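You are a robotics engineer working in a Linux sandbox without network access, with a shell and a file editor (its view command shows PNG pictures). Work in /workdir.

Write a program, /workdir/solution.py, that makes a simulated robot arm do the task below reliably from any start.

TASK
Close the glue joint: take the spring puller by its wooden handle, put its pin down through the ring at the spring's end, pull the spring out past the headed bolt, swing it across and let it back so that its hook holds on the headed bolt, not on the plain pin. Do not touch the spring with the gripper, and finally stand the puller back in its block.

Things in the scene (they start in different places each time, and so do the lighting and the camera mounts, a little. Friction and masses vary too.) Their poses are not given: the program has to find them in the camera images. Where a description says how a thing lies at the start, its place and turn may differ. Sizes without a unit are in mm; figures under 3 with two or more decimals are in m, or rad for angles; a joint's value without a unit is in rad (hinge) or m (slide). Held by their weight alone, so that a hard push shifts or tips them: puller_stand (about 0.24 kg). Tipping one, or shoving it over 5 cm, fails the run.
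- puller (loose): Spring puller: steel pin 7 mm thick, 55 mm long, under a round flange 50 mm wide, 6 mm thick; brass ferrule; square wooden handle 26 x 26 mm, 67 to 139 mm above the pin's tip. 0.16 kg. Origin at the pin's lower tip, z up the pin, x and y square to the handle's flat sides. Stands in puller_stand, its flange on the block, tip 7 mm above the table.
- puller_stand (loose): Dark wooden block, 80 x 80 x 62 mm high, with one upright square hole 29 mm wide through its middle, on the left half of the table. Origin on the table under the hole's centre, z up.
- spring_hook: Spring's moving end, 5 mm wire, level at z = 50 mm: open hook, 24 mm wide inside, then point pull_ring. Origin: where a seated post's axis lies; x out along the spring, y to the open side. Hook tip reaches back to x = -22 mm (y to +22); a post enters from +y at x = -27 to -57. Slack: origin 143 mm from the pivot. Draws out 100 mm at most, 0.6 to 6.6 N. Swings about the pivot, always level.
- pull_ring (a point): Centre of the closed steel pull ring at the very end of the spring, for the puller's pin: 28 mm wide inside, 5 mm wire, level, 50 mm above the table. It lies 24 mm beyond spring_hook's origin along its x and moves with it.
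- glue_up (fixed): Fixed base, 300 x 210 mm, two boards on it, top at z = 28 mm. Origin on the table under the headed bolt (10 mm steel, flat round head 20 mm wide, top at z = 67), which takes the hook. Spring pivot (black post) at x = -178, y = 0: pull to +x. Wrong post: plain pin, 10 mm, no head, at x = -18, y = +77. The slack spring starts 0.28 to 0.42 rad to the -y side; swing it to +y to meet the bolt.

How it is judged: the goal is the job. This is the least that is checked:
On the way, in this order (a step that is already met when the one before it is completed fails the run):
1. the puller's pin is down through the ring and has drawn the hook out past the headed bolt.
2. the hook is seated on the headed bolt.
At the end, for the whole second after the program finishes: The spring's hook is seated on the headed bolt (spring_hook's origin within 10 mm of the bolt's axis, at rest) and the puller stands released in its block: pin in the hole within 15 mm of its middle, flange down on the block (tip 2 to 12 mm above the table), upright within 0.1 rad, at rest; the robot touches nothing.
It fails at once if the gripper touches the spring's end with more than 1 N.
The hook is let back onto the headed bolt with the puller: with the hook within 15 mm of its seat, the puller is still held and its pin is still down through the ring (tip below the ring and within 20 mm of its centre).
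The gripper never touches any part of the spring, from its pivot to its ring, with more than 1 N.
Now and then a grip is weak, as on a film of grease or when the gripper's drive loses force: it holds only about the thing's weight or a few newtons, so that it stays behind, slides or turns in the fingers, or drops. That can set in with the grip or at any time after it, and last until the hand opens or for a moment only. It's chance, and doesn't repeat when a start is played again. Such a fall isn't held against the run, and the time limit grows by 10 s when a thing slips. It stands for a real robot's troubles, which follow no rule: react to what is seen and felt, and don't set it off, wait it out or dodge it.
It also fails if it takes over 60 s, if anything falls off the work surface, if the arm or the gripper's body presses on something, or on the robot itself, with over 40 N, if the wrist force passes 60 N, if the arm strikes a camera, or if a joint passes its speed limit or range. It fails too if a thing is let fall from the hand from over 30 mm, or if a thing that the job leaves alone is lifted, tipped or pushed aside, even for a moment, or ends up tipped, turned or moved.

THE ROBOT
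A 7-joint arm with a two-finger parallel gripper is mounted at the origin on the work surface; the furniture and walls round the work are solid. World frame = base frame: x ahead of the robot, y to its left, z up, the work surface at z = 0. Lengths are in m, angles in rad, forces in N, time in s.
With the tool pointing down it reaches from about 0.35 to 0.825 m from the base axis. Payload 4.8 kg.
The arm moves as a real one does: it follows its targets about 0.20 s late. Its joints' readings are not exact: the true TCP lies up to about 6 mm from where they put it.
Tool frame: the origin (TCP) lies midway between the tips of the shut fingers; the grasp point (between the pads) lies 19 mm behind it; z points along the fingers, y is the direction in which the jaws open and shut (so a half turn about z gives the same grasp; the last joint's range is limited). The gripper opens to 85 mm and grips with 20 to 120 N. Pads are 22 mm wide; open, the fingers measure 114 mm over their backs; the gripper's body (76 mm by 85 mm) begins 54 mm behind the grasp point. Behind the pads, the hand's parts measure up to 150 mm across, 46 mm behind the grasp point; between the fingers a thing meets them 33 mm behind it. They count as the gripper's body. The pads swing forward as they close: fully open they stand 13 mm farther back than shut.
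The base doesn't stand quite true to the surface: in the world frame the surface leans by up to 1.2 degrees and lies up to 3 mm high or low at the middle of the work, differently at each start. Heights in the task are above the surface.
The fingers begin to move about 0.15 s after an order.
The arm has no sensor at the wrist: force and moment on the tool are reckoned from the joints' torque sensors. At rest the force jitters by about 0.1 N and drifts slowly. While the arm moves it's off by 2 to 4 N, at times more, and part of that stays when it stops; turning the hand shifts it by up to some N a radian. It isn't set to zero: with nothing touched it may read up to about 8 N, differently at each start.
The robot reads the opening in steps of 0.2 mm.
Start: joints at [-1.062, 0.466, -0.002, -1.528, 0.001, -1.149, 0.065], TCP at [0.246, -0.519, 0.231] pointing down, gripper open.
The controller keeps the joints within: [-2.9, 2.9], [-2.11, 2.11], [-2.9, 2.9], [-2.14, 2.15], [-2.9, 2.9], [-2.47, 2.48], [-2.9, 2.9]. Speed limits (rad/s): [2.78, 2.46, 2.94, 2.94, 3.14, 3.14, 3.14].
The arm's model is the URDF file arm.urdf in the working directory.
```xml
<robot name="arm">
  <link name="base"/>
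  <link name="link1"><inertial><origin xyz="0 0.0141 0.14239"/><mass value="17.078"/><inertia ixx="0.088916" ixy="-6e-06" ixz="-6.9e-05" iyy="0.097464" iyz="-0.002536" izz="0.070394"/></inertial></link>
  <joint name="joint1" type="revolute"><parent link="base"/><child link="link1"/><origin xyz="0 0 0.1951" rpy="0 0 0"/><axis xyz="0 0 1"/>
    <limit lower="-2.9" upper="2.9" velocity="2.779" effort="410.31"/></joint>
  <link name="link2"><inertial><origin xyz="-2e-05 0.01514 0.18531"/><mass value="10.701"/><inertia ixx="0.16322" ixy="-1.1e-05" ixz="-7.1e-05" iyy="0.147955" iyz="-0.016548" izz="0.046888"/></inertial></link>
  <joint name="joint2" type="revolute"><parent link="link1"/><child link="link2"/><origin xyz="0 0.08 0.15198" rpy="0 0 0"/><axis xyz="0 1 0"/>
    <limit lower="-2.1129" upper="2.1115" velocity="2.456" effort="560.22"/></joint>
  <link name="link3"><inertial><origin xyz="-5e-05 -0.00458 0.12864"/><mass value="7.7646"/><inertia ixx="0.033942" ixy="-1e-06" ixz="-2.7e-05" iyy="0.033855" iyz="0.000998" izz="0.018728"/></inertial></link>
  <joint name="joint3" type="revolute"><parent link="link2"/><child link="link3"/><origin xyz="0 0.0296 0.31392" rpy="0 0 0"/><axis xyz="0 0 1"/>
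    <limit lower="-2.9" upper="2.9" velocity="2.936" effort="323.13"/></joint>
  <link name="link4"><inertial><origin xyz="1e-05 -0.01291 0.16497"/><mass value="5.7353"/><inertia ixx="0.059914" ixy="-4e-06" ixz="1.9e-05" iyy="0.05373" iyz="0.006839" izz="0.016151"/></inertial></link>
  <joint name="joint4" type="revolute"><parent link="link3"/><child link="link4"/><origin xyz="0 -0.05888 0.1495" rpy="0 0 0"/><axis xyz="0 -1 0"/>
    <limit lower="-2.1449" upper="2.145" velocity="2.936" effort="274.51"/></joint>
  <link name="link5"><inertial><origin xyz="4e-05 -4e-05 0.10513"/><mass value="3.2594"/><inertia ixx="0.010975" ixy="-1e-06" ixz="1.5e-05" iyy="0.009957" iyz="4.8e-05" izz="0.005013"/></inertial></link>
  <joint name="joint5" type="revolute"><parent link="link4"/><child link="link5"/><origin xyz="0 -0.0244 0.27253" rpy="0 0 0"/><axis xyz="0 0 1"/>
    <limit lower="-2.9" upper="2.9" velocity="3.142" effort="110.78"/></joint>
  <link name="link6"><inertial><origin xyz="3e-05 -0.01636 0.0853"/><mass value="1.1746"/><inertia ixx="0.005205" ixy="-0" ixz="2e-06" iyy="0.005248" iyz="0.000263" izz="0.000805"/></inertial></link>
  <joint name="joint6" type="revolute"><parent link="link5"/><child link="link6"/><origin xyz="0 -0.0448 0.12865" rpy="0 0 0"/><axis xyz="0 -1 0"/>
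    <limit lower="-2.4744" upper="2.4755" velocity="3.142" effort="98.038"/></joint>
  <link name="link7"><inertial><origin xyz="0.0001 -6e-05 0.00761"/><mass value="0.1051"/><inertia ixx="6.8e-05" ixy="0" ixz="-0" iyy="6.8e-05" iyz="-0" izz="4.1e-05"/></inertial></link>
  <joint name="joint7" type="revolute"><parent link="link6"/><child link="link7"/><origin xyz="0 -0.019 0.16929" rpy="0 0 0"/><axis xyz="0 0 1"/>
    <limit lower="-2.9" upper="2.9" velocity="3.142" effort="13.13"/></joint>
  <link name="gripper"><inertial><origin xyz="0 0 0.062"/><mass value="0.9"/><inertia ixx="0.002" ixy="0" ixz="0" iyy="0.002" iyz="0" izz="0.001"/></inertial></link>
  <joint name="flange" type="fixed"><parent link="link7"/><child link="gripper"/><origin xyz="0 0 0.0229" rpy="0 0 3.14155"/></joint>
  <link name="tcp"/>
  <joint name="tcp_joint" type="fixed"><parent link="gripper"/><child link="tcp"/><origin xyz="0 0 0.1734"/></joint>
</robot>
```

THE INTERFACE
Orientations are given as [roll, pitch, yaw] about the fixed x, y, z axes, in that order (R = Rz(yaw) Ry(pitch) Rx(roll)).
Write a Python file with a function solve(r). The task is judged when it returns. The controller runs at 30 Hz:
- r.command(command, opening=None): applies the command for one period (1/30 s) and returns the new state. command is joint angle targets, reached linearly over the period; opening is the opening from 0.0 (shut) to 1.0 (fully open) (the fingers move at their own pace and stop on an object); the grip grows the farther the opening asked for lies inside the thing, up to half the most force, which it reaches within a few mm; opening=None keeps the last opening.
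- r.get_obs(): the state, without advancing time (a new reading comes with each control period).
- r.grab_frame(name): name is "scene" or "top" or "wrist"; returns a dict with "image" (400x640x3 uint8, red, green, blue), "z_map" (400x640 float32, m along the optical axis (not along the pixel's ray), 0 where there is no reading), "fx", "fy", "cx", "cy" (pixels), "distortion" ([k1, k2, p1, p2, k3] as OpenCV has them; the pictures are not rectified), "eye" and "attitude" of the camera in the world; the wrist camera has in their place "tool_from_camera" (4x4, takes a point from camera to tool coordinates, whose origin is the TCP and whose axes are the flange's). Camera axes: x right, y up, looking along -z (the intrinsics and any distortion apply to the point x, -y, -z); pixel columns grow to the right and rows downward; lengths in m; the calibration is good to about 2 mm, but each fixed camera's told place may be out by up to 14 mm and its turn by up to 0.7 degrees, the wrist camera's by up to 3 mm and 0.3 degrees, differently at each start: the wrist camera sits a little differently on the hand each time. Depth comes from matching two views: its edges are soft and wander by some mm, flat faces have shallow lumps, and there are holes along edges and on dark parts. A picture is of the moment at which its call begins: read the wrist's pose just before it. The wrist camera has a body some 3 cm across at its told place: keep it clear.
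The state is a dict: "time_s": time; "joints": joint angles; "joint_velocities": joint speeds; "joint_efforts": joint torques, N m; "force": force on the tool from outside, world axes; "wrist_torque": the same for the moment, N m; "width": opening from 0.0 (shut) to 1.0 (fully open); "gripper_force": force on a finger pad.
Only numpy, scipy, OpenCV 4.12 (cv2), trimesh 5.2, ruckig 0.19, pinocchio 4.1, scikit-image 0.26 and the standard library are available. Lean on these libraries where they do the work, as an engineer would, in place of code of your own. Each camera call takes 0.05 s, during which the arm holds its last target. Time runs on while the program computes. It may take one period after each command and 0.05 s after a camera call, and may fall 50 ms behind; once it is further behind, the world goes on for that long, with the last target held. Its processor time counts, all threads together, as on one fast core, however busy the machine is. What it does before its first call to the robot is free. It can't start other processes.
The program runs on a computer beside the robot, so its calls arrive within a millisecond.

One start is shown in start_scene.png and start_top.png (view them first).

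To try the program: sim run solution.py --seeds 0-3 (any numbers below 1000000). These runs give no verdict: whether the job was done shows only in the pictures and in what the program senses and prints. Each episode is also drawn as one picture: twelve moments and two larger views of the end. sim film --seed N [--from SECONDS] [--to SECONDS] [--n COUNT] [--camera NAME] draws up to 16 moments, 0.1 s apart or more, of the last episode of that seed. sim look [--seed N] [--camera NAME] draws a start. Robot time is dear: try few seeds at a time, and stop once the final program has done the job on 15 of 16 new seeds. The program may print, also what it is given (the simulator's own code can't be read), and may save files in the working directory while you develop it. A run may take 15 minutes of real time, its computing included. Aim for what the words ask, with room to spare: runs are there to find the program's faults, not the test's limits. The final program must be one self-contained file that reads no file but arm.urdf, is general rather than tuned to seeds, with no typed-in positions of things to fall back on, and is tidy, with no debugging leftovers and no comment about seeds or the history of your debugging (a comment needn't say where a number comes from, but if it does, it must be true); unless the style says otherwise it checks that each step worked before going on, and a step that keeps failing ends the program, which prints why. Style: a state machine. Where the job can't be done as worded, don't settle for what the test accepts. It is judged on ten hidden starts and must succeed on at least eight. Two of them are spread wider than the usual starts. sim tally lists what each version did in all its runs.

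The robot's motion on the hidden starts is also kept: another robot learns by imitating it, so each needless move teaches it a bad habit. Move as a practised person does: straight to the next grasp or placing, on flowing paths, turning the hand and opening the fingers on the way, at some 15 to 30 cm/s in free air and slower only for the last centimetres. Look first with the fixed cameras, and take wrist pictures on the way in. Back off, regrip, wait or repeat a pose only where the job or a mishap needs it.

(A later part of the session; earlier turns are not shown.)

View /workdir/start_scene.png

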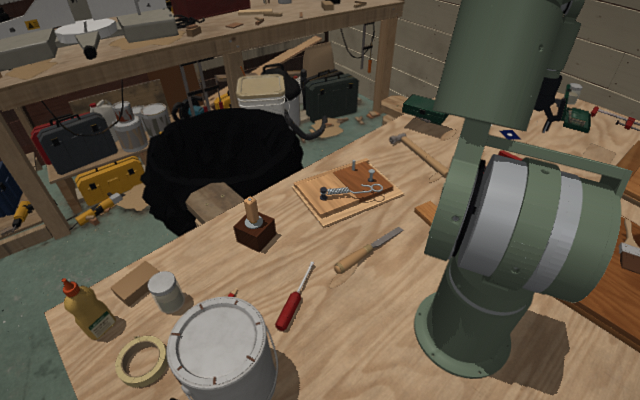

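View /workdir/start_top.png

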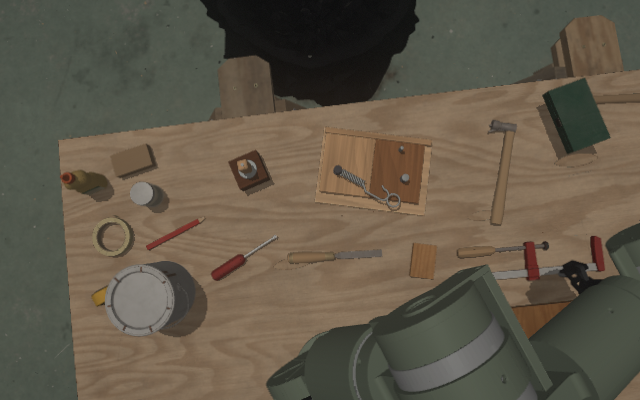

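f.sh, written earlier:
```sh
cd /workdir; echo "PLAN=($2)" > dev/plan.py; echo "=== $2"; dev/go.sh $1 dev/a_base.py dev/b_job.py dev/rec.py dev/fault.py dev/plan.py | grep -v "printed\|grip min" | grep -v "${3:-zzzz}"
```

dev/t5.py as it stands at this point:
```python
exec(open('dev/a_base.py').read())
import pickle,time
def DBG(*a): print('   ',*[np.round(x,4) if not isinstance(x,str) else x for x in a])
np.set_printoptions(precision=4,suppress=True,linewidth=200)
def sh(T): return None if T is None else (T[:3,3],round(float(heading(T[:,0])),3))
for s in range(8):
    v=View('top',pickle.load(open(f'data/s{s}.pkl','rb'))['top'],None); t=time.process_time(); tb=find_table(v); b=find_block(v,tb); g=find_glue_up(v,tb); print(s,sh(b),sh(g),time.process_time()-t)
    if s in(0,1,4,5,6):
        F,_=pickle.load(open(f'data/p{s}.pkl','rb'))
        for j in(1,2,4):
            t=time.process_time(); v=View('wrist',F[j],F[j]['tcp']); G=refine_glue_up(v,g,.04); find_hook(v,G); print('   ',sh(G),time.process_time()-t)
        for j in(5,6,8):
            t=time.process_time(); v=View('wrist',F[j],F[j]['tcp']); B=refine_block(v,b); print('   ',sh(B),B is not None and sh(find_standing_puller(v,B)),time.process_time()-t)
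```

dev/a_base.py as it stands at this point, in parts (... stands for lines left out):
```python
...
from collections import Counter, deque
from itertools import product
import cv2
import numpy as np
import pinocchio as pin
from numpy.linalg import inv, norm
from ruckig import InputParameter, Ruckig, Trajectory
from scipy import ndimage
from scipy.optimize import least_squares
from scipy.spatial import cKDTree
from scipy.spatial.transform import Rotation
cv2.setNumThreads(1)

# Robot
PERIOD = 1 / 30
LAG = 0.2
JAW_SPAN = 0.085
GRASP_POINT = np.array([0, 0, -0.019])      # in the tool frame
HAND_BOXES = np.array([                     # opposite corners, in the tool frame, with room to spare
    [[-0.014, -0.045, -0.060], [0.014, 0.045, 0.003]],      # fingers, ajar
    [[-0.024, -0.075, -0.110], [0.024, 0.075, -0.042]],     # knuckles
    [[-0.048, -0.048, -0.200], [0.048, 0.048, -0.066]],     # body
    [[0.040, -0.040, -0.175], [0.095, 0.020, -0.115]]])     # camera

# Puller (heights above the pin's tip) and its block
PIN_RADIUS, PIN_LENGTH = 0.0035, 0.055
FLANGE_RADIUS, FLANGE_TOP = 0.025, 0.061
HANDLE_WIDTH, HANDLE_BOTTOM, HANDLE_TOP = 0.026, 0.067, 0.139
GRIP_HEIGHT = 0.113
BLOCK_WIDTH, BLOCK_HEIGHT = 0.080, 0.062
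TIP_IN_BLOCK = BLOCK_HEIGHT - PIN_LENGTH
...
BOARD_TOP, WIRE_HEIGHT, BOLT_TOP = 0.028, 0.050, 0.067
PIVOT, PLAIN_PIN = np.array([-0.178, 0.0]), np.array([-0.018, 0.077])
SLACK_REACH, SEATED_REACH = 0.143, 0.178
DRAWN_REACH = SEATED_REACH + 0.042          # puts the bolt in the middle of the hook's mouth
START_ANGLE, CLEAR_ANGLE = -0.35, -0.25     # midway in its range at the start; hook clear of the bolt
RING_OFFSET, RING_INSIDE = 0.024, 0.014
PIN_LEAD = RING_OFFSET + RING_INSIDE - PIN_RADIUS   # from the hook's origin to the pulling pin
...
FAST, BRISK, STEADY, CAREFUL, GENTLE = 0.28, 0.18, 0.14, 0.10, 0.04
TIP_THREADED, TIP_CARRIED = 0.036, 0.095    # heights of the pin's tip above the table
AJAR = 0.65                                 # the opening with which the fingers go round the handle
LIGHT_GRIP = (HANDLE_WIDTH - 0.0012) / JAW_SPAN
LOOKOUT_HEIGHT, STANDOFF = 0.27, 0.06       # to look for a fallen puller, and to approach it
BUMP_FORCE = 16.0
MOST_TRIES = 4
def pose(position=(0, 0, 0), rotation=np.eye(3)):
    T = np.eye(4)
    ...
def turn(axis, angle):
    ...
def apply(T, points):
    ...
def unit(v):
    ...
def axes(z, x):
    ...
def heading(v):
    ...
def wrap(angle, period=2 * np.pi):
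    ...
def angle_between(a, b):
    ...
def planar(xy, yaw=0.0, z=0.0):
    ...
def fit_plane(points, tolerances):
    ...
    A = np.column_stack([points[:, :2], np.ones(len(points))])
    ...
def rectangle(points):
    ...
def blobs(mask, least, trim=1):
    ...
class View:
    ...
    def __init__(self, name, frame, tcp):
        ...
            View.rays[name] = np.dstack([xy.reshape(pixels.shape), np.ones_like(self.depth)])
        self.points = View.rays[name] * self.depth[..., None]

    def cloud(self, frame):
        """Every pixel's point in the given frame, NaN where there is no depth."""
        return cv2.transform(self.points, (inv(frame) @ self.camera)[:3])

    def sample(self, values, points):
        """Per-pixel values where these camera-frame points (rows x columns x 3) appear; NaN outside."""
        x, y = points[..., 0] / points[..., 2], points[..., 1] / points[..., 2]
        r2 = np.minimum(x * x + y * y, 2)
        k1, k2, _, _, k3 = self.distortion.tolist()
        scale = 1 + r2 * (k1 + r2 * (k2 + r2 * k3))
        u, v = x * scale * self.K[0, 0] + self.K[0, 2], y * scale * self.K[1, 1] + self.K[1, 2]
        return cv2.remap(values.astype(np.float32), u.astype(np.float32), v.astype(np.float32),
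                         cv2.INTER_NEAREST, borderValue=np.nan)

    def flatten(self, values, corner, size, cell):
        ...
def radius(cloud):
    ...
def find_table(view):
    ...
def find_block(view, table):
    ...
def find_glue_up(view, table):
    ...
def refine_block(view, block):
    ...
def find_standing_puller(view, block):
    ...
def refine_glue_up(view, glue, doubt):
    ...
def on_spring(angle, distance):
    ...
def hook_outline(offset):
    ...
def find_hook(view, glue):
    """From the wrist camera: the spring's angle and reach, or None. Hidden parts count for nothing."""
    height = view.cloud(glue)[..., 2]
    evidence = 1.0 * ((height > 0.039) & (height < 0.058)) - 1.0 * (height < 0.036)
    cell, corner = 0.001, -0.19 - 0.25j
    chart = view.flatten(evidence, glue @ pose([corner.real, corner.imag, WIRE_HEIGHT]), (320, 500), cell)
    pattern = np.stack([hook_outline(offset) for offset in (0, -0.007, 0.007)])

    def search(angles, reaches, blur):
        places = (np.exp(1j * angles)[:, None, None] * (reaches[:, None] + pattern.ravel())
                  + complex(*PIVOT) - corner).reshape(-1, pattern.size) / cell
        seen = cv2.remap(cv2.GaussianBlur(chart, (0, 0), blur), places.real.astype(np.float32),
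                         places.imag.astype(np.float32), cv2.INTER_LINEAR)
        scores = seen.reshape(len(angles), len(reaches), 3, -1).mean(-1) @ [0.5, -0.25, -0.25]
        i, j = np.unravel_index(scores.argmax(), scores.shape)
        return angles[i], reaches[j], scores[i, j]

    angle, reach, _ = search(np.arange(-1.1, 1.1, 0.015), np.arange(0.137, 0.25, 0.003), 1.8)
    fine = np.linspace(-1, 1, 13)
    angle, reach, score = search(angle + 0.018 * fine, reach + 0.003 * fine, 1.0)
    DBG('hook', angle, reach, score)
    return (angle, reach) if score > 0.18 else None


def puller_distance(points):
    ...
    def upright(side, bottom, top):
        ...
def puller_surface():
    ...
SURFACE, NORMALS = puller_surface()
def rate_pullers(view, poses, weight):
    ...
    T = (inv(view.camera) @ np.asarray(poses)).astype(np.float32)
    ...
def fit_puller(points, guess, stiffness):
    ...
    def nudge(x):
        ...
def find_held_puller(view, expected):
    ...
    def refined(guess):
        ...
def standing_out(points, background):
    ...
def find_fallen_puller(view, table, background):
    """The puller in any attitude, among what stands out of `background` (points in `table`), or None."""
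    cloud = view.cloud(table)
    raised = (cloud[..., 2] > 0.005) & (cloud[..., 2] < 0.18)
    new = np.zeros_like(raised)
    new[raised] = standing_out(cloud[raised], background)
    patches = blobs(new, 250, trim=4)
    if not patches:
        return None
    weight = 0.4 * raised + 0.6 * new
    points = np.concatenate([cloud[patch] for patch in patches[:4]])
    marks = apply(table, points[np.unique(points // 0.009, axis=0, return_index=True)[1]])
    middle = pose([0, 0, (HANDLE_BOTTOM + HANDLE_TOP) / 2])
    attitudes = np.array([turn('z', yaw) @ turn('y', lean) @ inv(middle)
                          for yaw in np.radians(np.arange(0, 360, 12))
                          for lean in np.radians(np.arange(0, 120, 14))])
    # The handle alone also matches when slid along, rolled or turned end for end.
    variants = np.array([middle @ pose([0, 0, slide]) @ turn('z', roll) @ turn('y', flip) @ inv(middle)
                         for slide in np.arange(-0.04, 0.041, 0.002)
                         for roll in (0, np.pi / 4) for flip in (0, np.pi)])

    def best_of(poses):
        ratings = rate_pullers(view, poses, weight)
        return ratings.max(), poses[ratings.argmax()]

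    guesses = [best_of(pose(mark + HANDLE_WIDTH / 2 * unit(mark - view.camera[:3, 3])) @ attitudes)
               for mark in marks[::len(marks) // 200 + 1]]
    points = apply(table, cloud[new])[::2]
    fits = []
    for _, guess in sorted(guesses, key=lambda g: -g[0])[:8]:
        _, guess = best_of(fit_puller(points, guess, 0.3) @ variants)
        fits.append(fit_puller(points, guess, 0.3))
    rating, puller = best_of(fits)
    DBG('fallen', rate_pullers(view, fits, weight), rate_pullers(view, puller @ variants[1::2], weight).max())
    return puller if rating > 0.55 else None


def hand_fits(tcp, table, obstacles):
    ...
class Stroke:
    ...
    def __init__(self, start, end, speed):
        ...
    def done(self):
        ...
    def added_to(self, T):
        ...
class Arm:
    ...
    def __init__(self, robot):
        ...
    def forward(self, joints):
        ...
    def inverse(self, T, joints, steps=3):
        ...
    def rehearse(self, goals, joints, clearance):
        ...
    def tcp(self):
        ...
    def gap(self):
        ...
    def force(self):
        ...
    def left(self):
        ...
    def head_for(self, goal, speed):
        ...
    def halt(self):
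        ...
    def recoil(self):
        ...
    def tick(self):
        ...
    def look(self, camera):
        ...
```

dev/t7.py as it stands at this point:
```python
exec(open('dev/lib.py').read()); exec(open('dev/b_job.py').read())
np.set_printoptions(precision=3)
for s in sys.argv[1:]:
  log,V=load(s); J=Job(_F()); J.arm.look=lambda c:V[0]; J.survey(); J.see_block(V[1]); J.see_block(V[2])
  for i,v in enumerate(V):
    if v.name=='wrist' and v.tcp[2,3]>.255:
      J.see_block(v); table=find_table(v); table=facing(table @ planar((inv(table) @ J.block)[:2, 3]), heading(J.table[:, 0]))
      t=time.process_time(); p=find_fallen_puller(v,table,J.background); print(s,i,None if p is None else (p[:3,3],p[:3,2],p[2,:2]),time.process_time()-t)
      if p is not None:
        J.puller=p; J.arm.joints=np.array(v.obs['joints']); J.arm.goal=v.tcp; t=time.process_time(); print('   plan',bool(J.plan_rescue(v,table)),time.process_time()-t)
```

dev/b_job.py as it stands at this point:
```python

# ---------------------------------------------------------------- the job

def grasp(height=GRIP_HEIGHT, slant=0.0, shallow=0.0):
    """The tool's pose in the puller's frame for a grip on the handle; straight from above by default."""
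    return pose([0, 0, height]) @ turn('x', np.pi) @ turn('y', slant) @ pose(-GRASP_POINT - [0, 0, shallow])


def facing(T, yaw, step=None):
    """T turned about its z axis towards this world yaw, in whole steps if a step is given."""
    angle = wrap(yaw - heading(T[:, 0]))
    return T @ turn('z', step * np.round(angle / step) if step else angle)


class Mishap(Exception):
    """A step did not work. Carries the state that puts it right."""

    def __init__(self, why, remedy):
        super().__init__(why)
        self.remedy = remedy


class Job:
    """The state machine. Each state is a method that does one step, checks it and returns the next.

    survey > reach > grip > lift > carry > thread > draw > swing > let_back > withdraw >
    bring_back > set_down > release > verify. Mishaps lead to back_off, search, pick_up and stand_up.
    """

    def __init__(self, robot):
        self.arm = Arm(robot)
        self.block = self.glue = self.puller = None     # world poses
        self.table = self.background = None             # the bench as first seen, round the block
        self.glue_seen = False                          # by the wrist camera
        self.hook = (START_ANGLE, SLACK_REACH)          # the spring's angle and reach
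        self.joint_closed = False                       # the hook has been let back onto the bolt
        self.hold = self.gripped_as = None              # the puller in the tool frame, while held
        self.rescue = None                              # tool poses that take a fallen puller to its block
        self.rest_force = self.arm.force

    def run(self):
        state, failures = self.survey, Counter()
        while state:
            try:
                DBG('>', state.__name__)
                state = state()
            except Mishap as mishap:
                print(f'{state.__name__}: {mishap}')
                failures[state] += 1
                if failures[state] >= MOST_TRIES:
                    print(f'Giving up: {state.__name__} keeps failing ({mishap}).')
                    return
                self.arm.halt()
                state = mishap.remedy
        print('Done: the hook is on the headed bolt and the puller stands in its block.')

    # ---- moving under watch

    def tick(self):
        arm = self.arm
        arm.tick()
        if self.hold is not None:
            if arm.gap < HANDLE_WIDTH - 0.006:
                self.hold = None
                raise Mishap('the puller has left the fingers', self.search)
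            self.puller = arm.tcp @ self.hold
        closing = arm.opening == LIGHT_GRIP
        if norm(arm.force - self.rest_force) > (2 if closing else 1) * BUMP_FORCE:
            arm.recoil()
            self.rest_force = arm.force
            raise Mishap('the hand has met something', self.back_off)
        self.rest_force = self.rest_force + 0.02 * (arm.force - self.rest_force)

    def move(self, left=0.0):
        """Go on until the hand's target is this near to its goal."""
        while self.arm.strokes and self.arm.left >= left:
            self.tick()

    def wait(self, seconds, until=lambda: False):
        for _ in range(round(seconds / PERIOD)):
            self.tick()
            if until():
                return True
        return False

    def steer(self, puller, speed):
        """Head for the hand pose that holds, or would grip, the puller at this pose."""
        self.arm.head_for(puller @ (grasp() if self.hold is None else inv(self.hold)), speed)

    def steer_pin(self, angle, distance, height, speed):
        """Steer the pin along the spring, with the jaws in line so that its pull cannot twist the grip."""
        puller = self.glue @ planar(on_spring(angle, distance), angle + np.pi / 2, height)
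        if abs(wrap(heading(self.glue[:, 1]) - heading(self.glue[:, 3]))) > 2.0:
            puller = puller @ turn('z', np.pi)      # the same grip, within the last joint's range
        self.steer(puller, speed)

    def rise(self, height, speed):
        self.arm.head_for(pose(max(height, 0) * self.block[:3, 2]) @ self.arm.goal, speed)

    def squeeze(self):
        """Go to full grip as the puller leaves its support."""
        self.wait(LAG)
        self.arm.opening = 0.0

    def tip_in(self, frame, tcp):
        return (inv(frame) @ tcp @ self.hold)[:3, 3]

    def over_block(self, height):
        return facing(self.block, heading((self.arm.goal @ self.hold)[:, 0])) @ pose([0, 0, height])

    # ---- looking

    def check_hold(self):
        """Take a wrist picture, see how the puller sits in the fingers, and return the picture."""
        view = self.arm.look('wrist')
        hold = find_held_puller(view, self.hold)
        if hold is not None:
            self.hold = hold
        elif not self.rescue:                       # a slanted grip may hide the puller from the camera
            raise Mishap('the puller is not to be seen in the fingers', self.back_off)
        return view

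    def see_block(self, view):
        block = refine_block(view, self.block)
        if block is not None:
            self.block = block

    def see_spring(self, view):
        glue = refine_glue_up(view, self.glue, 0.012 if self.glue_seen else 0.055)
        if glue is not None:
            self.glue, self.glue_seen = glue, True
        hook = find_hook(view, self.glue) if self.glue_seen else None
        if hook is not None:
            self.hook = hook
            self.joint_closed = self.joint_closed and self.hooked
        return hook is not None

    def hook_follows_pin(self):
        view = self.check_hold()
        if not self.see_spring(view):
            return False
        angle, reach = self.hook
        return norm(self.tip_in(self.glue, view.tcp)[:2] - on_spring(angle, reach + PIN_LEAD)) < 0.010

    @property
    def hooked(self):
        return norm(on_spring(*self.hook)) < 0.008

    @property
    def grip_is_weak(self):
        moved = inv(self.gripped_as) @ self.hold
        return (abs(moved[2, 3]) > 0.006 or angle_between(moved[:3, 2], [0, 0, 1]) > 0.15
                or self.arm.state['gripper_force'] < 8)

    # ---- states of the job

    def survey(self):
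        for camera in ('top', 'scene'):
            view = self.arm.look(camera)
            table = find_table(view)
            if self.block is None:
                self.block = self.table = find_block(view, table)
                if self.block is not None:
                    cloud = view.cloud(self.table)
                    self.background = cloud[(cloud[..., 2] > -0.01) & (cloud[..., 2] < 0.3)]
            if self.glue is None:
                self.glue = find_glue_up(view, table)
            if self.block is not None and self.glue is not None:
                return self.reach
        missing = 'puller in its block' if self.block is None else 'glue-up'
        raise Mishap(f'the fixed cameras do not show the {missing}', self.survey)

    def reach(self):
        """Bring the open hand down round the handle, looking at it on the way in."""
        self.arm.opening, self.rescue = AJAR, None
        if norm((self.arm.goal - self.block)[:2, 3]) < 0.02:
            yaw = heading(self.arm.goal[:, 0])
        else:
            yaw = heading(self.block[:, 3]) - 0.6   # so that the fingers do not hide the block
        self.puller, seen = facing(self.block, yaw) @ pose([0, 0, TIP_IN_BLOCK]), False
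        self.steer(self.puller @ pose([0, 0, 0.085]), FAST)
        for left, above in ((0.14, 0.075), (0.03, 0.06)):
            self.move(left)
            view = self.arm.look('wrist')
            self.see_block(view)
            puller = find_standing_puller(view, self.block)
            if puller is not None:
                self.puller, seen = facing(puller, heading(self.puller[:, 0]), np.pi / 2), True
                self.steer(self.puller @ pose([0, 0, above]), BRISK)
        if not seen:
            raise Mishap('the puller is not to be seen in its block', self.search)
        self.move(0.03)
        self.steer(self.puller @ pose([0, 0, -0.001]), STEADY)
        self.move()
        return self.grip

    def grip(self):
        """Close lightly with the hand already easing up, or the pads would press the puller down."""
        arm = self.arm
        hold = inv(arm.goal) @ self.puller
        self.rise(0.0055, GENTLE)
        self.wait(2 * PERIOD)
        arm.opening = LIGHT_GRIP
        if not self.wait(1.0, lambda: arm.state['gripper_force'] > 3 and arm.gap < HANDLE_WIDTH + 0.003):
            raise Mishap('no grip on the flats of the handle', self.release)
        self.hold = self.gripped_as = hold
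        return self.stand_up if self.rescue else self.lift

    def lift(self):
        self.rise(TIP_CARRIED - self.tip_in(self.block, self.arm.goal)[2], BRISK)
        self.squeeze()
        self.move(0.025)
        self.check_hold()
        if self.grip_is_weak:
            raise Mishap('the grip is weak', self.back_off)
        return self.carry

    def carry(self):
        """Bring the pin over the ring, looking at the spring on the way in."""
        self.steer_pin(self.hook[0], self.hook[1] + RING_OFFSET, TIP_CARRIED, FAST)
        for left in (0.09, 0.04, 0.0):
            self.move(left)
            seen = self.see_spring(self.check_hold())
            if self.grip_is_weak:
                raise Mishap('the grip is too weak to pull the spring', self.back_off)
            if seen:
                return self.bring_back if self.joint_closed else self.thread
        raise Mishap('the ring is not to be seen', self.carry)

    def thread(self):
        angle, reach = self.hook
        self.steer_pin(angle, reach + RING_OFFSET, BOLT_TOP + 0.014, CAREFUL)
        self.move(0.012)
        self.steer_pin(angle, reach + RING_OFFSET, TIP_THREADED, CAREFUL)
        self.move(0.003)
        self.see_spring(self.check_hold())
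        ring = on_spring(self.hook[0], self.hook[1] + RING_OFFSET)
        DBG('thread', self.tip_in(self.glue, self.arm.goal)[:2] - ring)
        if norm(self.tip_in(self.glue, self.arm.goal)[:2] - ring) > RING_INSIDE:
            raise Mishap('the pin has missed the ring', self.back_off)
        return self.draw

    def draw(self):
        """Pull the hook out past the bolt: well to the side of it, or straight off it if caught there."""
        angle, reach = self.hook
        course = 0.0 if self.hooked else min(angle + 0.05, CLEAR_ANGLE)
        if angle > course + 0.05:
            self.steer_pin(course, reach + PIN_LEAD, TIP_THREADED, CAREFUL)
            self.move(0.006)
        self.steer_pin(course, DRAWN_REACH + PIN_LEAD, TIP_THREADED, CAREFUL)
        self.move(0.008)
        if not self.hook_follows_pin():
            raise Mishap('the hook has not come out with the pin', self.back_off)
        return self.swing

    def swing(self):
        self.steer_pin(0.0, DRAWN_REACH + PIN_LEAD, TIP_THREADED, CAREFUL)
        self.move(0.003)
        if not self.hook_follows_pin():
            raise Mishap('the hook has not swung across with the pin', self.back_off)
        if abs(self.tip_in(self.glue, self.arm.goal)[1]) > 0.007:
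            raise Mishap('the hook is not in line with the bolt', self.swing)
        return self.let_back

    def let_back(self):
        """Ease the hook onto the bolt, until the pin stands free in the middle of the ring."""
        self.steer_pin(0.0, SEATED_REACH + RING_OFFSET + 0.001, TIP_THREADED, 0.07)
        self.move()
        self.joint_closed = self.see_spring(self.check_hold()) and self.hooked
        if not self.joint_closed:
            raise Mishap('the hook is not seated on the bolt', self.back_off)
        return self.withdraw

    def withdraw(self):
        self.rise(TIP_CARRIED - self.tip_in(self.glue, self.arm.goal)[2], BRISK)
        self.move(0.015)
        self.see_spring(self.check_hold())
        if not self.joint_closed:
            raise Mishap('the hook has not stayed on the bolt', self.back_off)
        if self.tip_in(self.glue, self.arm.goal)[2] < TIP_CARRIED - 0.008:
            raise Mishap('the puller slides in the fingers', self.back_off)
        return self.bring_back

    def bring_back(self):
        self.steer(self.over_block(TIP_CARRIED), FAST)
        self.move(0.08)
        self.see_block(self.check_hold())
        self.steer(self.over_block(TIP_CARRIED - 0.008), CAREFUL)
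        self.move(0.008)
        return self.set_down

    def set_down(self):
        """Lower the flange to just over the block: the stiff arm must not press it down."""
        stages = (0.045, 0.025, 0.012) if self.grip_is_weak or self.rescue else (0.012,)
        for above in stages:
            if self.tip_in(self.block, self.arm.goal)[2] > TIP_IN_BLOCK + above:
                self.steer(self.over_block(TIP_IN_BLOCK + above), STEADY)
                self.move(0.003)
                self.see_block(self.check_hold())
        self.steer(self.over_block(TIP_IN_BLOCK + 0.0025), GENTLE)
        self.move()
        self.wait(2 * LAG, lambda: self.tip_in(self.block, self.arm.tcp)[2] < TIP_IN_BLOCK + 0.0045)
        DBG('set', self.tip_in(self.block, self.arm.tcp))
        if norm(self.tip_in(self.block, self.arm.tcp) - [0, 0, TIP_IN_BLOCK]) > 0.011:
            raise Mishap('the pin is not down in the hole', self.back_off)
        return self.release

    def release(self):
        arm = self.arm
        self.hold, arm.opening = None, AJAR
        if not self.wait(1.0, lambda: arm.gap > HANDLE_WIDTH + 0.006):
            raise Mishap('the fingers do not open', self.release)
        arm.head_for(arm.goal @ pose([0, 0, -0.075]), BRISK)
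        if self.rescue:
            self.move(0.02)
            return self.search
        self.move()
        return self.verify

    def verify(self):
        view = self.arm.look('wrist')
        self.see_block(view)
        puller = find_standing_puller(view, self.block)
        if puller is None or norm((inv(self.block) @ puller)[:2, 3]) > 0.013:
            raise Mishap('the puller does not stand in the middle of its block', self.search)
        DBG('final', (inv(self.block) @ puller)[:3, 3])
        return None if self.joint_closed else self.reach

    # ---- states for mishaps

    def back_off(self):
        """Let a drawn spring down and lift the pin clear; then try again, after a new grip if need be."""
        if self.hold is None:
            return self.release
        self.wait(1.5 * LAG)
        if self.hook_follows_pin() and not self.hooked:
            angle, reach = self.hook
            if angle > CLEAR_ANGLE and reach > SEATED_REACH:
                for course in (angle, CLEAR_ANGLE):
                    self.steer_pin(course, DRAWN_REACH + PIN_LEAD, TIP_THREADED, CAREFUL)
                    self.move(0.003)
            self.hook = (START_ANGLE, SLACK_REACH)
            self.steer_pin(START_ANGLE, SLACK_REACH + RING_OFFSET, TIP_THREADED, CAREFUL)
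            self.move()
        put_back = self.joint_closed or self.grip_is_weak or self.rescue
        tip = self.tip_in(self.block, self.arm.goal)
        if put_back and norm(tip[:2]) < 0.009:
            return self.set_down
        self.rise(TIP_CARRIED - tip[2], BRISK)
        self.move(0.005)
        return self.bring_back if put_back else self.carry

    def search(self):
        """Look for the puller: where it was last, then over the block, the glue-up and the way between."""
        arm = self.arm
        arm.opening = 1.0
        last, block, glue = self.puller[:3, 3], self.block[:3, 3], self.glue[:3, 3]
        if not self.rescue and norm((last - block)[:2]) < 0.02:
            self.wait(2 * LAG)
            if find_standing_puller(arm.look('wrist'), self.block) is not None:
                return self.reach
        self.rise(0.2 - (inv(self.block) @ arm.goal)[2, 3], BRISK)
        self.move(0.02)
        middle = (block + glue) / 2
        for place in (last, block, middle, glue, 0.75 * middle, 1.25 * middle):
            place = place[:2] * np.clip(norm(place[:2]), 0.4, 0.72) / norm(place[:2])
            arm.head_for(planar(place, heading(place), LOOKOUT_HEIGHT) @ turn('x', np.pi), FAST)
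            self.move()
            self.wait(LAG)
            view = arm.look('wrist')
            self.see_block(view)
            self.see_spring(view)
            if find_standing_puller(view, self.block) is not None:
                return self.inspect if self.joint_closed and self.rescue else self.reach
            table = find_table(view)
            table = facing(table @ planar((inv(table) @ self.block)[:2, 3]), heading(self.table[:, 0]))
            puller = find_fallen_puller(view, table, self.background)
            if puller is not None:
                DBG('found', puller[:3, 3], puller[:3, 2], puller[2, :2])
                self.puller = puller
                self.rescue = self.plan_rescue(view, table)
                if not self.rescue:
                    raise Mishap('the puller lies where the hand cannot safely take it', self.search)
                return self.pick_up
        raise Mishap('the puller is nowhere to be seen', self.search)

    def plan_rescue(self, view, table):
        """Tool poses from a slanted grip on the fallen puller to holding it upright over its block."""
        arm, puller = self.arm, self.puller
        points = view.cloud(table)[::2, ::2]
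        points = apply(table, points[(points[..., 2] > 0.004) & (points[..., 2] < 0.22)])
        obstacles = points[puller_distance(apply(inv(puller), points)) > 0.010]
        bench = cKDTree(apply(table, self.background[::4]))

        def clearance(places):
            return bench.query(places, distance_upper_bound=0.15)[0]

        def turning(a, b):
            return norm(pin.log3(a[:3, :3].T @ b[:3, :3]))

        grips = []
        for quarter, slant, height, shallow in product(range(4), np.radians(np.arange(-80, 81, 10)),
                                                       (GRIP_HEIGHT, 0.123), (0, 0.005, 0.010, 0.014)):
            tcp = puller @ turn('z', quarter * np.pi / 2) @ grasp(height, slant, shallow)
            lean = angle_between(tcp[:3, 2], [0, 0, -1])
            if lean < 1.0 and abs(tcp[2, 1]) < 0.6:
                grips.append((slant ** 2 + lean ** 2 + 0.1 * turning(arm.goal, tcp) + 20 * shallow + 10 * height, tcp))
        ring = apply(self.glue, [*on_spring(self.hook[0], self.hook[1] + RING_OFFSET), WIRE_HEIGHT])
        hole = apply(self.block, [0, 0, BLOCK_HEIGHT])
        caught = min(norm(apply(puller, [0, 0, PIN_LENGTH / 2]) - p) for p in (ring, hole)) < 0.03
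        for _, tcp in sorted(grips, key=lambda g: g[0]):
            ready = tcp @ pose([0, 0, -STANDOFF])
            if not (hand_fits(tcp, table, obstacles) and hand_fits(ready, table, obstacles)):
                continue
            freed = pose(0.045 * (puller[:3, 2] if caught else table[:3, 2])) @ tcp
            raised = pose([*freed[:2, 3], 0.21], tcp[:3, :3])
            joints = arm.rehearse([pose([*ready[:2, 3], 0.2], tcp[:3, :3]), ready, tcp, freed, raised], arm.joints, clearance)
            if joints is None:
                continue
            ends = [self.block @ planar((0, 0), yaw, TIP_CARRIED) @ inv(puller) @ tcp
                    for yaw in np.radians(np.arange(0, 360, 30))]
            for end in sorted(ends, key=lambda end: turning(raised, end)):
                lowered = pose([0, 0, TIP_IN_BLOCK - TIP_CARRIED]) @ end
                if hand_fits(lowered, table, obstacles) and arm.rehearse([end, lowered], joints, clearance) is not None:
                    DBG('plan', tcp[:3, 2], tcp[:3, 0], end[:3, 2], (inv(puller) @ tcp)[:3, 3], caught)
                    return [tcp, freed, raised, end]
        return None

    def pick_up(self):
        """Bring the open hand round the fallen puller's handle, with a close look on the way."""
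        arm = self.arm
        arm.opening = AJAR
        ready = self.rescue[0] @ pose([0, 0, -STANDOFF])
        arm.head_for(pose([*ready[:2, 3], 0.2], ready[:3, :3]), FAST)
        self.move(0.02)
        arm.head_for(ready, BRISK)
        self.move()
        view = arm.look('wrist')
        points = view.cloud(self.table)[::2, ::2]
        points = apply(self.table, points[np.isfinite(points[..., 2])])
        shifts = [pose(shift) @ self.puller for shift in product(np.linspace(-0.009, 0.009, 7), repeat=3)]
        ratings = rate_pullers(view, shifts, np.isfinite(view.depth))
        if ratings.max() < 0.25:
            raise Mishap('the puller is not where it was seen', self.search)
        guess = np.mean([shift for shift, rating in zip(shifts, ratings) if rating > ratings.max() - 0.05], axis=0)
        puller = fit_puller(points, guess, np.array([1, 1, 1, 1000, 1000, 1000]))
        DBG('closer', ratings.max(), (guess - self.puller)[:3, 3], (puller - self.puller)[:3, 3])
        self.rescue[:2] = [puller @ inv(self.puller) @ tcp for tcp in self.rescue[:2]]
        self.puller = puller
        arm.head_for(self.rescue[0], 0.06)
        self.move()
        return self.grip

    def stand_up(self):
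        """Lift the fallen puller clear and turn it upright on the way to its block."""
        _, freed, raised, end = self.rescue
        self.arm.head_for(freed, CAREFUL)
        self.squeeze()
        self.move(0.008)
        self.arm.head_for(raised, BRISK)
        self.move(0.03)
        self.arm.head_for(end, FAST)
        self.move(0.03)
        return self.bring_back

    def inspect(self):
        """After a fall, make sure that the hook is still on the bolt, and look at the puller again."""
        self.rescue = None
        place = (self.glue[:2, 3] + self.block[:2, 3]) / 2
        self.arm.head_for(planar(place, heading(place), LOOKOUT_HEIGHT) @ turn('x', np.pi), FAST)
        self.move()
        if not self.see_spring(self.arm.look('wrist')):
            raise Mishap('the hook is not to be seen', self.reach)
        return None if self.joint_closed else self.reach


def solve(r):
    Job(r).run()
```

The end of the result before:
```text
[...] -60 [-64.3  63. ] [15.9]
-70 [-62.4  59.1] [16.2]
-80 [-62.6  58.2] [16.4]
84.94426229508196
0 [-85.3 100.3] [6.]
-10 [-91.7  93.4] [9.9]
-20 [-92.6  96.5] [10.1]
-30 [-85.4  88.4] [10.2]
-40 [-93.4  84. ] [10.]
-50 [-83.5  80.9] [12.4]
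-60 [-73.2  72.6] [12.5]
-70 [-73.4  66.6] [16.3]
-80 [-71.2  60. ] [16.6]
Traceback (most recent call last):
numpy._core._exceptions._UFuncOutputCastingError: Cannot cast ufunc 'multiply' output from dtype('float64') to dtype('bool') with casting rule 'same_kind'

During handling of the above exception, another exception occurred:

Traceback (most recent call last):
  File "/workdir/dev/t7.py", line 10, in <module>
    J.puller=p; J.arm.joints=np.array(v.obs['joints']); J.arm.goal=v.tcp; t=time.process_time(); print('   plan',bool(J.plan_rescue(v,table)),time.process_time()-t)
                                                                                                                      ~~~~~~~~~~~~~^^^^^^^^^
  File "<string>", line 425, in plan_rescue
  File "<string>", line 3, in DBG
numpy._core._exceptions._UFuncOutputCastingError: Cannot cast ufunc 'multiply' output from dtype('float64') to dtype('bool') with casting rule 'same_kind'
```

```bash
cd /workdir; python - <<'E'
def rep(s,a,b):
    assert s.count(a)==1,(a,s.count(a)); return s.replace(a,b)
s=open('dev/a_base.py').read()
s=rep(s,"    def sample(self",'''    def solid(self):
        """The pixels away from steps in depth, where the readings hang in mid air."""
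        depth, kernel = self.depth, np.ones((5, 5), np.uint8)
        return cv2.dilate(np.nan_to_num(depth), kernel) - cv2.erode(np.nan_to_num(depth, nan=9), kernel) < 0.02

    def sample(self''')
s=rep(s,"""    rating, puller = best_of(fits)
""","""    fits = [fit for fit in fits if apply(inv(table) @ fit, SURFACE)[:, 2].min() > -0.008]
    rating, puller = best_of(fits) if fits else (0, None)
""")
s=rep(s,"DBG('fallen', rate_pullers(view, fits, weight), rate_pullers(view, puller @ variants[1::2], weight).max())","DBG('fallen', rating)")
s=rep(s,"[[-0.024, -0.075, -0.110], [0.024, 0.075, -0.042]]","[[-0.021, -0.072, -0.110], [0.021, 0.072, -0.045]]")
open('dev/a_base.py','w').write(s)
s=open('dev/b_job.py').read()
s=rep(s,"points = view.cloud(table)[::2, ::2]\n","points = view.cloud(table)[view.solid()][::3]\n")
s=rep(s,", caught)",", int(caught))")
open('dev/b_job.py','w').write(s)
E
export OMP_NUM_THREADS=1 OPENBLAS_NUM_THREADS=1; python dev/t7.py A B | grep -v fallen
```

```text
A 13 (array([0.329, 0.273, 0.023]), array([ 0.977,  0.177, -0.122]), array([0.992, 0.02 ])) 0.709850951
   plan False 0.073314718
A 19 (array([0.691, 0.258, 0.028]), array([-0.978,  0.14 , -0.155]), array([0.988, 0.014])) 0.707193532
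   plan False 0.07155954700000011
A 20 (array([0.692, 0.258, 0.028]), array([-0.978,  0.136, -0.156]), array([-0.987,  0.043])) 0.7059624090000001
   plan False 0.06557489500000013
A 21 (array([0.691, 0.257, 0.029]), array([-0.976,  0.143, -0.164]), array([-0.986,  0.034])) 0.759899812
   plan False 0.06829301700000023
A 22 (array([0.691, 0.256, 0.026]), array([-0.979,  0.139, -0.147]), array([ 0.989, -0.009])) 0.5815780940000002
    plan [ 0.312 -0.053 -0.949] [ 0.939 -0.131  0.317] [-0.776  0.601 -0.19 ] [-0.009 -0.     0.111] 0
   plan True 0.07600237000000032
A 23 (array([0.691, 0.257, 0.028]), array([-0.976,  0.149, -0.159]), array([-0.987,  0.03 ])) 0.6864599260000004
   plan False 0.06914043600000053
A 24 (array([0.691, 0.256, 0.027]), array([-0.977,  0.144, -0.159]), array([-0.986, -0.038])) 0.6191735789999999
    plan [ 0.33  -0.01  -0.944] [ 0.933 -0.145  0.328] [-0.772  0.607 -0.187] [0.005 0.    0.112] 0
   plan True 0.07255177800000023
A 25 (array([0.692, 0.257, 0.028]), array([-0.976,  0.155, -0.153]), array([ 0.987, -0.037])) 0.6957028479999998
   plan False 0.06979380699999993
A 26 None 0.7382208649999997
A 27 (array([0.69 , 0.256, 0.026]), array([-0.979,  0.138, -0.152]), array([-0.988,  0.012])) 0.606556394
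   plan False 0.0597553529999999
A 28 (array([0.691, 0.258, 0.027]), array([-0.978,  0.145, -0.148]), array([-0.989,  0.023])) 0.7080609130000006
   plan False 0.06792977599999972
A 31 (array([0.692, 0.258, 0.028]), array([-0.978,  0.137, -0.155]), array([-0.988,  0.016])) 0.7233232889999996
   plan False 0.0774547099999996
B 4 (array([0.315, 0.075, 0.033]), array([ 0.558, -0.815, -0.156]), array([-0.987, -0.039])) 0.6338771029999997
    plan [-0.304  0.378 -0.874] [ 0.483 -0.73  -0.484] [-0.447  0.834 -0.325] [ 0.005 -0.     0.111] 0
   plan True 0.13745135300000122
B 5 (array([0.316, 0.076, 0.033]), array([ 0.535, -0.83 , -0.161]), array([-0.986, -0.031])) 0.7375905659999997
    plan [-0.29   0.395 -0.872] [ 0.463 -0.739 -0.489] [-0.451  0.831 -0.325] [0.005 0.    0.111] 0
   plan True 0.13528344200000042
B 11 None 0.6211634099999994
B 12 None 0.6560470719999998
```

```bash
cd /workdir; python - <<'E'
def rep(s,a,b):
    assert s.count(a)==1,(a,s.count(a)); return s.replace(a,b)
s=open('dev/a_base.py').read()
s=rep(s,"score > 0.18","score > 0.24")
open('dev/a_base.py','w').write(s)
s=open('dev/b_job.py').read()
s=rep(s,"np.arange(-80, 81, 10)","np.arange(-90, 91, 10)")
s=rep(s,"(GRIP_HEIGHT, 0.123), (0, 0.005, 0.010, 0.014)","(0.088, 0.100, GRIP_HEIGHT, 0.123), (0, 0.005, 0.010, 0.014)")
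s=rep(s,"""            if lean < 1.0 and abs(tcp[2, 1]) < 0.6:
                grips.append((slant ** 2 + lean ** 2 + 0.1 * turning(arm.goal, tcp) + 20 * shallow + 10 * height, tcp))
""","""            behind = (HANDLE_TOP - height) * np.cos(slant) + HANDLE_WIDTH / 2 * abs(np.sin(slant)) - shallow
            if lean < 1.0 and abs(tcp[2, 1]) < 0.6 and behind < PALM_DEPTH - 0.004:
                awkward = slant ** 2 + lean ** 2 + 0.1 * turning(arm.goal, tcp)
                grips.append((awkward + 20 * (shallow + abs(height - GRIP_HEIGHT)), tcp))
""")
s=rep(s,"""            self.puller = arm.tcp @ self.hold
""","""            self.puller = arm.tcp @ self.hold
            if arm.gap > HANDLE_WIDTH + 0.004 and not self.pried_open:
                self.pried_open = True
                raise Mishap('the fingers are giving way', self.back_off)
""")
s=rep(s,"""        self.rescue = None                              # tool""","""        self.pried_open = False                         # the fingers have given way during this grip
        self.rescue = None                              # tool""")
s=rep(s,"""self.gripped_as = hold
""","""self.gripped_as = hold
        self.pried_open = False
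""")
s=rep(s,"or self.arm.state['gripper_force'] < 8)","or self.pried_open or self.arm.state['gripper_force'] < 8)")
s=rep(s,"""        if self.grip_is_weak:
            raise Mishap('the grip is weak', self.back_off)
        return self.carry""","""        self.need_firm_grip()
        return self.bring_back if self.joint_closed else self.carry""")
s=rep(s,"""            if self.grip_is_weak:
                raise Mishap('the grip is too weak to pull the spring', self.back_off)
            if seen:
                return self.bring_back if self.joint_closed else self.thread""","""            self.need_firm_grip()
            if seen:
                return self.thread""")
s=rep(s,"        return self.draw\n","        self.need_firm_grip()\n        return self.draw\n")
s=rep(s,"        return self.swing\n","        self.need_firm_grip()\n        return self.swing\n")
s=rep(s,"        return self.withdraw\n","        self.need_firm_grip()\n        return self.withdraw\n")
s=rep(s,"""        if self.tip_in(self.glue, self.arm.goal)[2] < TIP_CARRIED - 0.008:
            raise Mishap('the puller slides in the fingers', self.back_off)
""","        self.need_firm_grip()\n")
s=rep(s,"    # ---- states of the job\n","""    def need_firm_grip(self):
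        if self.grip_is_weak:
            raise Mishap('the grip is weak', self.back_off)

    def puller_is_home(self, view):
        puller = find_standing_puller(view, self.block)
        if puller is not None: DBG('final', (inv(self.block) @ puller)[:3, 3])
        return puller is not None and norm((inv(self.block) @ puller)[:2, 3]) < 0.013

    # ---- states of the job
""")
a=s.index("        puller = find_standing_puller(view, self.block)\n        if puller is None or"); b=s.index("        return None if self.joint_closed else self.reach")
s=s[:a]+"""        if not self.puller_is_home(view):
            raise Mishap('the puller does not stand in the middle of its block', self.search)
"""+s[b:]
a=s.index("        self.wait(1.5 * LAG)"); b=s.index("        if put_back and norm")
s=s[:a]+"""        self.wait(LAG)
        self.see_spring(self.check_hold(insist=False))
        angle, reach = self.hook
        tip = self.tip_in(self.glue, self.arm.goal)
        threaded = tip[2] < WIRE_HEIGHT and norm(tip[:2] - on_spring(angle, reach + PIN_LEAD)) < 0.04
        if threaded and reach > SLACK_REACH + 0.005 and not self.hooked:
            if angle > CLEAR_ANGLE + 0.05 and reach > SEATED_REACH:
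                for course in (angle, CLEAR_ANGLE):
                    self.steer_pin(course, DRAWN_REACH + PIN_LEAD, TIP_THREADED, CAREFUL)
                    self.move(0.003)
            self.hook = (min(angle, CLEAR_ANGLE), SLACK_REACH)
            self.steer_pin(self.hook[0], SLACK_REACH + RING_OFFSET, TIP_THREADED, CAREFUL)
            self.move()
            self.wait(LAG)
        self.check_hold()
        tip = self.tip_in(self.block, self.arm.goal)
        if self.grip_is_weak and self.tip_in(self.glue, self.arm.tcp)[2] < BOARD_TOP + 0.002 and norm(tip[:2]) > BLOCK_WIDTH:
            return self.regrip
        put_back = self.joint_closed or self.grip_is_weak or self.rescue
"""+s[b:]
s=rep(s,"    def search(self):",'''    def regrip(self):
        """The puller has slid down until it stands on the boards: take a new grip where it is."""
        self.hold, self.arm.opening = None, (HANDLE_WIDTH + 0.012) / JAW_SPAN
        self.wait(LAG)
        self.steer(self.puller, BRISK)
        self.move(0.002)
        return self.grip

    def search(self):''')
s=rep(s,"def check_hold(self):","def check_hold(self, insist=True):")
s=rep(s,"elif not self.rescue:                       #","elif insist and not self.rescue:            #")
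s=rep(s,"""self.block) is not None:
                return self.reach
        self.rise""","""self.block) is not None:
                return self.release if self.joint_closed else self.reach
        self.rise""")
s=rep(s,"self.joint_closed and self.rescue else","self.joint_closed and self.puller_is_home(view) else")
s=rep(s,""", and look at the puller again.\"\"\"
        self.rescue = None
""",""".\"\"\"
""")
s=rep(s,"place = (self.glue[:2, 3] + self.block[:2, 3]) / 2","place = apply(self.glue, [*PIVOT, 0])")
s=rep(s,"'the hook is not to be seen', self.reach","'the hook is not to be seen', self.inspect")
s=rep(s,"Mishaps lead to back_off, search, pick_up and stand_up.","Mishaps lead to back_off, regrip, search, pick_up,\n    stand_up and inspect.")
open('dev/b_job.py','w').write(s)
s=open('dev/a_base.py').read()
s=rep(s,"HAND_BOXES = np","PALM_DEPTH = 0.033                          # behind the grasp point\nHAND_BOXES = np")
open('dev/a_base.py','w').write(s)
E
X="hold \[\|hook -\?0"; dev/f.sh 12 "'lift',0.0,0.9,28" "$X"; dev/f.sh 13 "'let_back',0.3,0.12,26.6" "$X"; dev/f.sh 14 "'withdraw',0.0,0.9,28" "$X"; dev/f.sh 15 "'draw',0.6,0.5,33" "$X";  dev/f.sh 16 "'carry',0.5,0.06,26.6" "hook -"
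```

```text
=== 'lift',0.0,0.9,28
seed 12: ran (21.4 s)
  peaks (forces smoothed over 0.04 s; joint_speed as a share of its limit): {'wrist_N': 5.98, 'joint_speed': 0.23}
     5.02 > lift
    lift: the grip is weak
     5.63 > back_off
     5.93 > set_down
    set_down: the puller has left the fingers
     6.17 > search
     6.62 > reach
     7.55 > grip
     7.98 > lift
     8.60 > carry
    10.52 > thread
    11.47 thread [-0.0027  0.001 ]
    11.47 > draw
    12.48 > swing
    13.50 > let_back
    14.55 > withdraw
    15.10 > bring_back
    17.48 > set_down
    18.83 set [-0.0007  0.0005  0.0113]
    18.83 > release
    19.90 > verify
    19.95 final [-0.0004 -0.0001  0.007 ]
    Done: the hook is on the headed bolt and the puller stands in its block.
seed 12 drawn, picture: /workdir/pics/film_44_12.png
1 run
=== 'let_back',0.3,0.12,26.6
seed 13: ran (16.1 s)
  peaks (forces smoothed over 0.04 s; joint_speed as a share of its limit): {'wrist_N': 5.95, 'joint_speed': 0.19}
     9.10 > let_back
    10.15 > withdraw
    10.70 > bring_back
    12.22 > set_down
    13.53 set [ 0.0008 -0.0012  0.0113]
    13.53 > release
    14.60 > verify
    14.65 final [-0.0007 -0.0026  0.007 ]
    Done: the hook is on the headed bolt and the puller stands in its block.
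seed 13 drawn, picture: /workdir/pics/film_45_13.png
1 run
=== 'withdraw',0.0,0.9,28
seed 14: ran (28.59 s, 1.21 s of it while the program computed)
  peaks (forces smoothed over 0.04 s; joint_speed as a share of its limit): {'wrist_N': 54.9, 'joint_speed': 0.4}
    10.58 > withdraw
    withdraw: the grip is weak
    11.13 > back_off
    back_off: the puller is not to be seen in the fingers
    11.48 > back_off
    back_off: the puller is not to be seen in the fingers
    11.83 > back_off
    back_off: the puller has left the fingers
    11.87 > search
    13.71 fallen 0.9818
    13.71 found [ 0.5173 -0.2496  0.0371] [-0.9115 -0.2422  0.3326] [-0.9286  0.1646]
    14.29 plan [ 0.0565 -0.1547 -0.9864] [0.9494 0.314  0.0051] [-0.9062 -0.2273 -0.3565] [0.0132 0.     0.1082] 1
    14.29 > pick_up
    15.94 closer 0.9643 [-0.004  0.     0.001] [-0.0024 -0.0005  0.0013]
    17.18 > grip
    17.61 > stand_up
    20.98 > bring_back
    21.19 > set_down
    set_down: the hand has met something
    23.41 > back_off
    23.71 > set_down
    set_down: the hand has met something
    24.68 > back_off
    24.98 > set_down
    set_down: the hand has met something
    25.91 > back_off
    26.21 > set_down
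    set_down: the hand has met something
    Giving up: set_down keeps failing (the hand has met something).
seed 14 drawn, picture: /workdir/pics/film_46_14.png
1 run
=== 'draw',0.6,0.5,33
seed 15: ran (27.28 s, 0.05 s of it while the program computed)
  peaks (forces smoothed over 0.04 s; joint_speed as a share of its limit): {'wrist_N': 5.93, 'joint_speed': 0.18}
     7.27 > draw
    draw: the fingers are giving way
     8.10 > back_off
    10.22 > bring_back
    11.57 > set_down
    13.35 set [-0.0001  0.0001  0.0111]
    13.35 > release
    14.42 > verify
    14.47 final [0.0016 0.0041 0.007 ]
    14.47 > reach
    15.40 > grip
    15.83 > lift
    16.45 > carry
    17.50 > thread
    18.45 thread [-0.0024  0.0006]
    18.45 > draw
    19.47 > swing
    20.32 > let_back
    21.37 > withdraw
    21.92 > bring_back
    23.40 > set_down
    24.72 set [-0.001  -0.0017  0.0113]
    24.72 > release
    25.78 > verify
    25.83 final [-0.0014  0.0001  0.007 ]
    Done: the hook is on the headed bolt and the puller stands in its block.
seed 15 drawn, picture: /workdir/pics/film_47_15.png
1 run
=== 'carry',0.5,0.06,26.6
seed 16: ran (26.53 s)
  peaks (forces smoothed over 0.04 s; joint_speed as a share of its limit): {'wrist_N': 23.45, 'joint_speed': 0.33}
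     5.80 > carry
    carry: the hand has met something
     6.93 > back_off
    back_off: the hand has met something
     7.40 > back_off
     7.65 hold [ 0.0136 -0.0006  0.1017] [-0.     -0.1019  0.    ] -0.25
     7.65 hold [ 0.0125 -0.0012  0.1211] [-0.     -0.0734  0.    ] 0.6842
     7.70 hold [ 0.0122 -0.0012  0.121 ] [-0.      0.0032  0.    ] 0.7105
     8.03 > bring_back
     8.12 hold [ 0.0119 -0.0012  0.1209] [-0.      0.0019  0.    ] 0.6316
     8.55 > set_down
     9.10 hold [ 0.0111 -0.0012  0.121 ] [-0.      0.0085  0.    ] 0.6316
     9.52 hold [ 0.0122 -0.0011  0.1211] [-0.     -0.0098  0.    ] 0.6842
     9.87 hold [ 0.0117 -0.001   0.1211] [-0.      0.0035  0.    ] 0.6842
    10.40 set [-0.0013  0.0002  0.0113]
    10.40 > release
    11.47 > verify
    11.52 final [-0.0001 -0.0004  0.007 ]
    11.52 > reach
    12.58 > grip
    13.02 > lift
    13.63 hold [-0.0001 -0.0013  0.0953] [ 0.     -0.0094  0.    ] 0.6579
    13.63 > carry
    15.72 hold [-0.0004 -0.0013  0.0952] [-0.      0.0026  0.    ] 0.7105
    15.72 > thread
    16.67 hold [-0.0002 -0.0013  0.0952] [ 0.     -0.0018  0.    ] 0.6842
    16.67 thread [-0.0019  0.0003]
    16.67 > draw
    17.68 hold [-0.0002 -0.0013  0.0953] [-0.      0.0002  0.    ] 0.6842
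    17.68 > swing
    18.57 hold [-0.     -0.0017  0.0953] [-0.     -0.0012  0.    ] 0.6579
    18.57 > let_back
    19.58 hold [-0.0003 -0.0008  0.0953] [-0.      0.0037  0.    ] 0.6842
    19.58 hook 0.001 0.18 0.5156
    19.58 > withdraw
    20.13 hold [-0.0005 -0.0017  0.0952] [-0.      0.0009  0.    ] 0.6842
    20.13 hook 0.004 0.179 0.6298
    20.13 > bring_back
    22.38 hold [-0.0006 -0.0017  0.0952] [-0.      0.0011  0.    ] 0.6579
    22.62 > set_down
    23.37 hold [-0.0002 -0.0017  0.0953] [-0.     -0.0041  0.    ] 0.6579
    23.97 set [ 0.0003 -0.0012  0.0108]
    23.97 > release
    25.03 > verify
    25.08 final [-0.0013 -0.0008  0.007 ]
    Done: the hook is on the headed bolt and the puller stands in its block.
seed 16 drawn, picture: /workdir/pics/film_48_16.png
1 run
```

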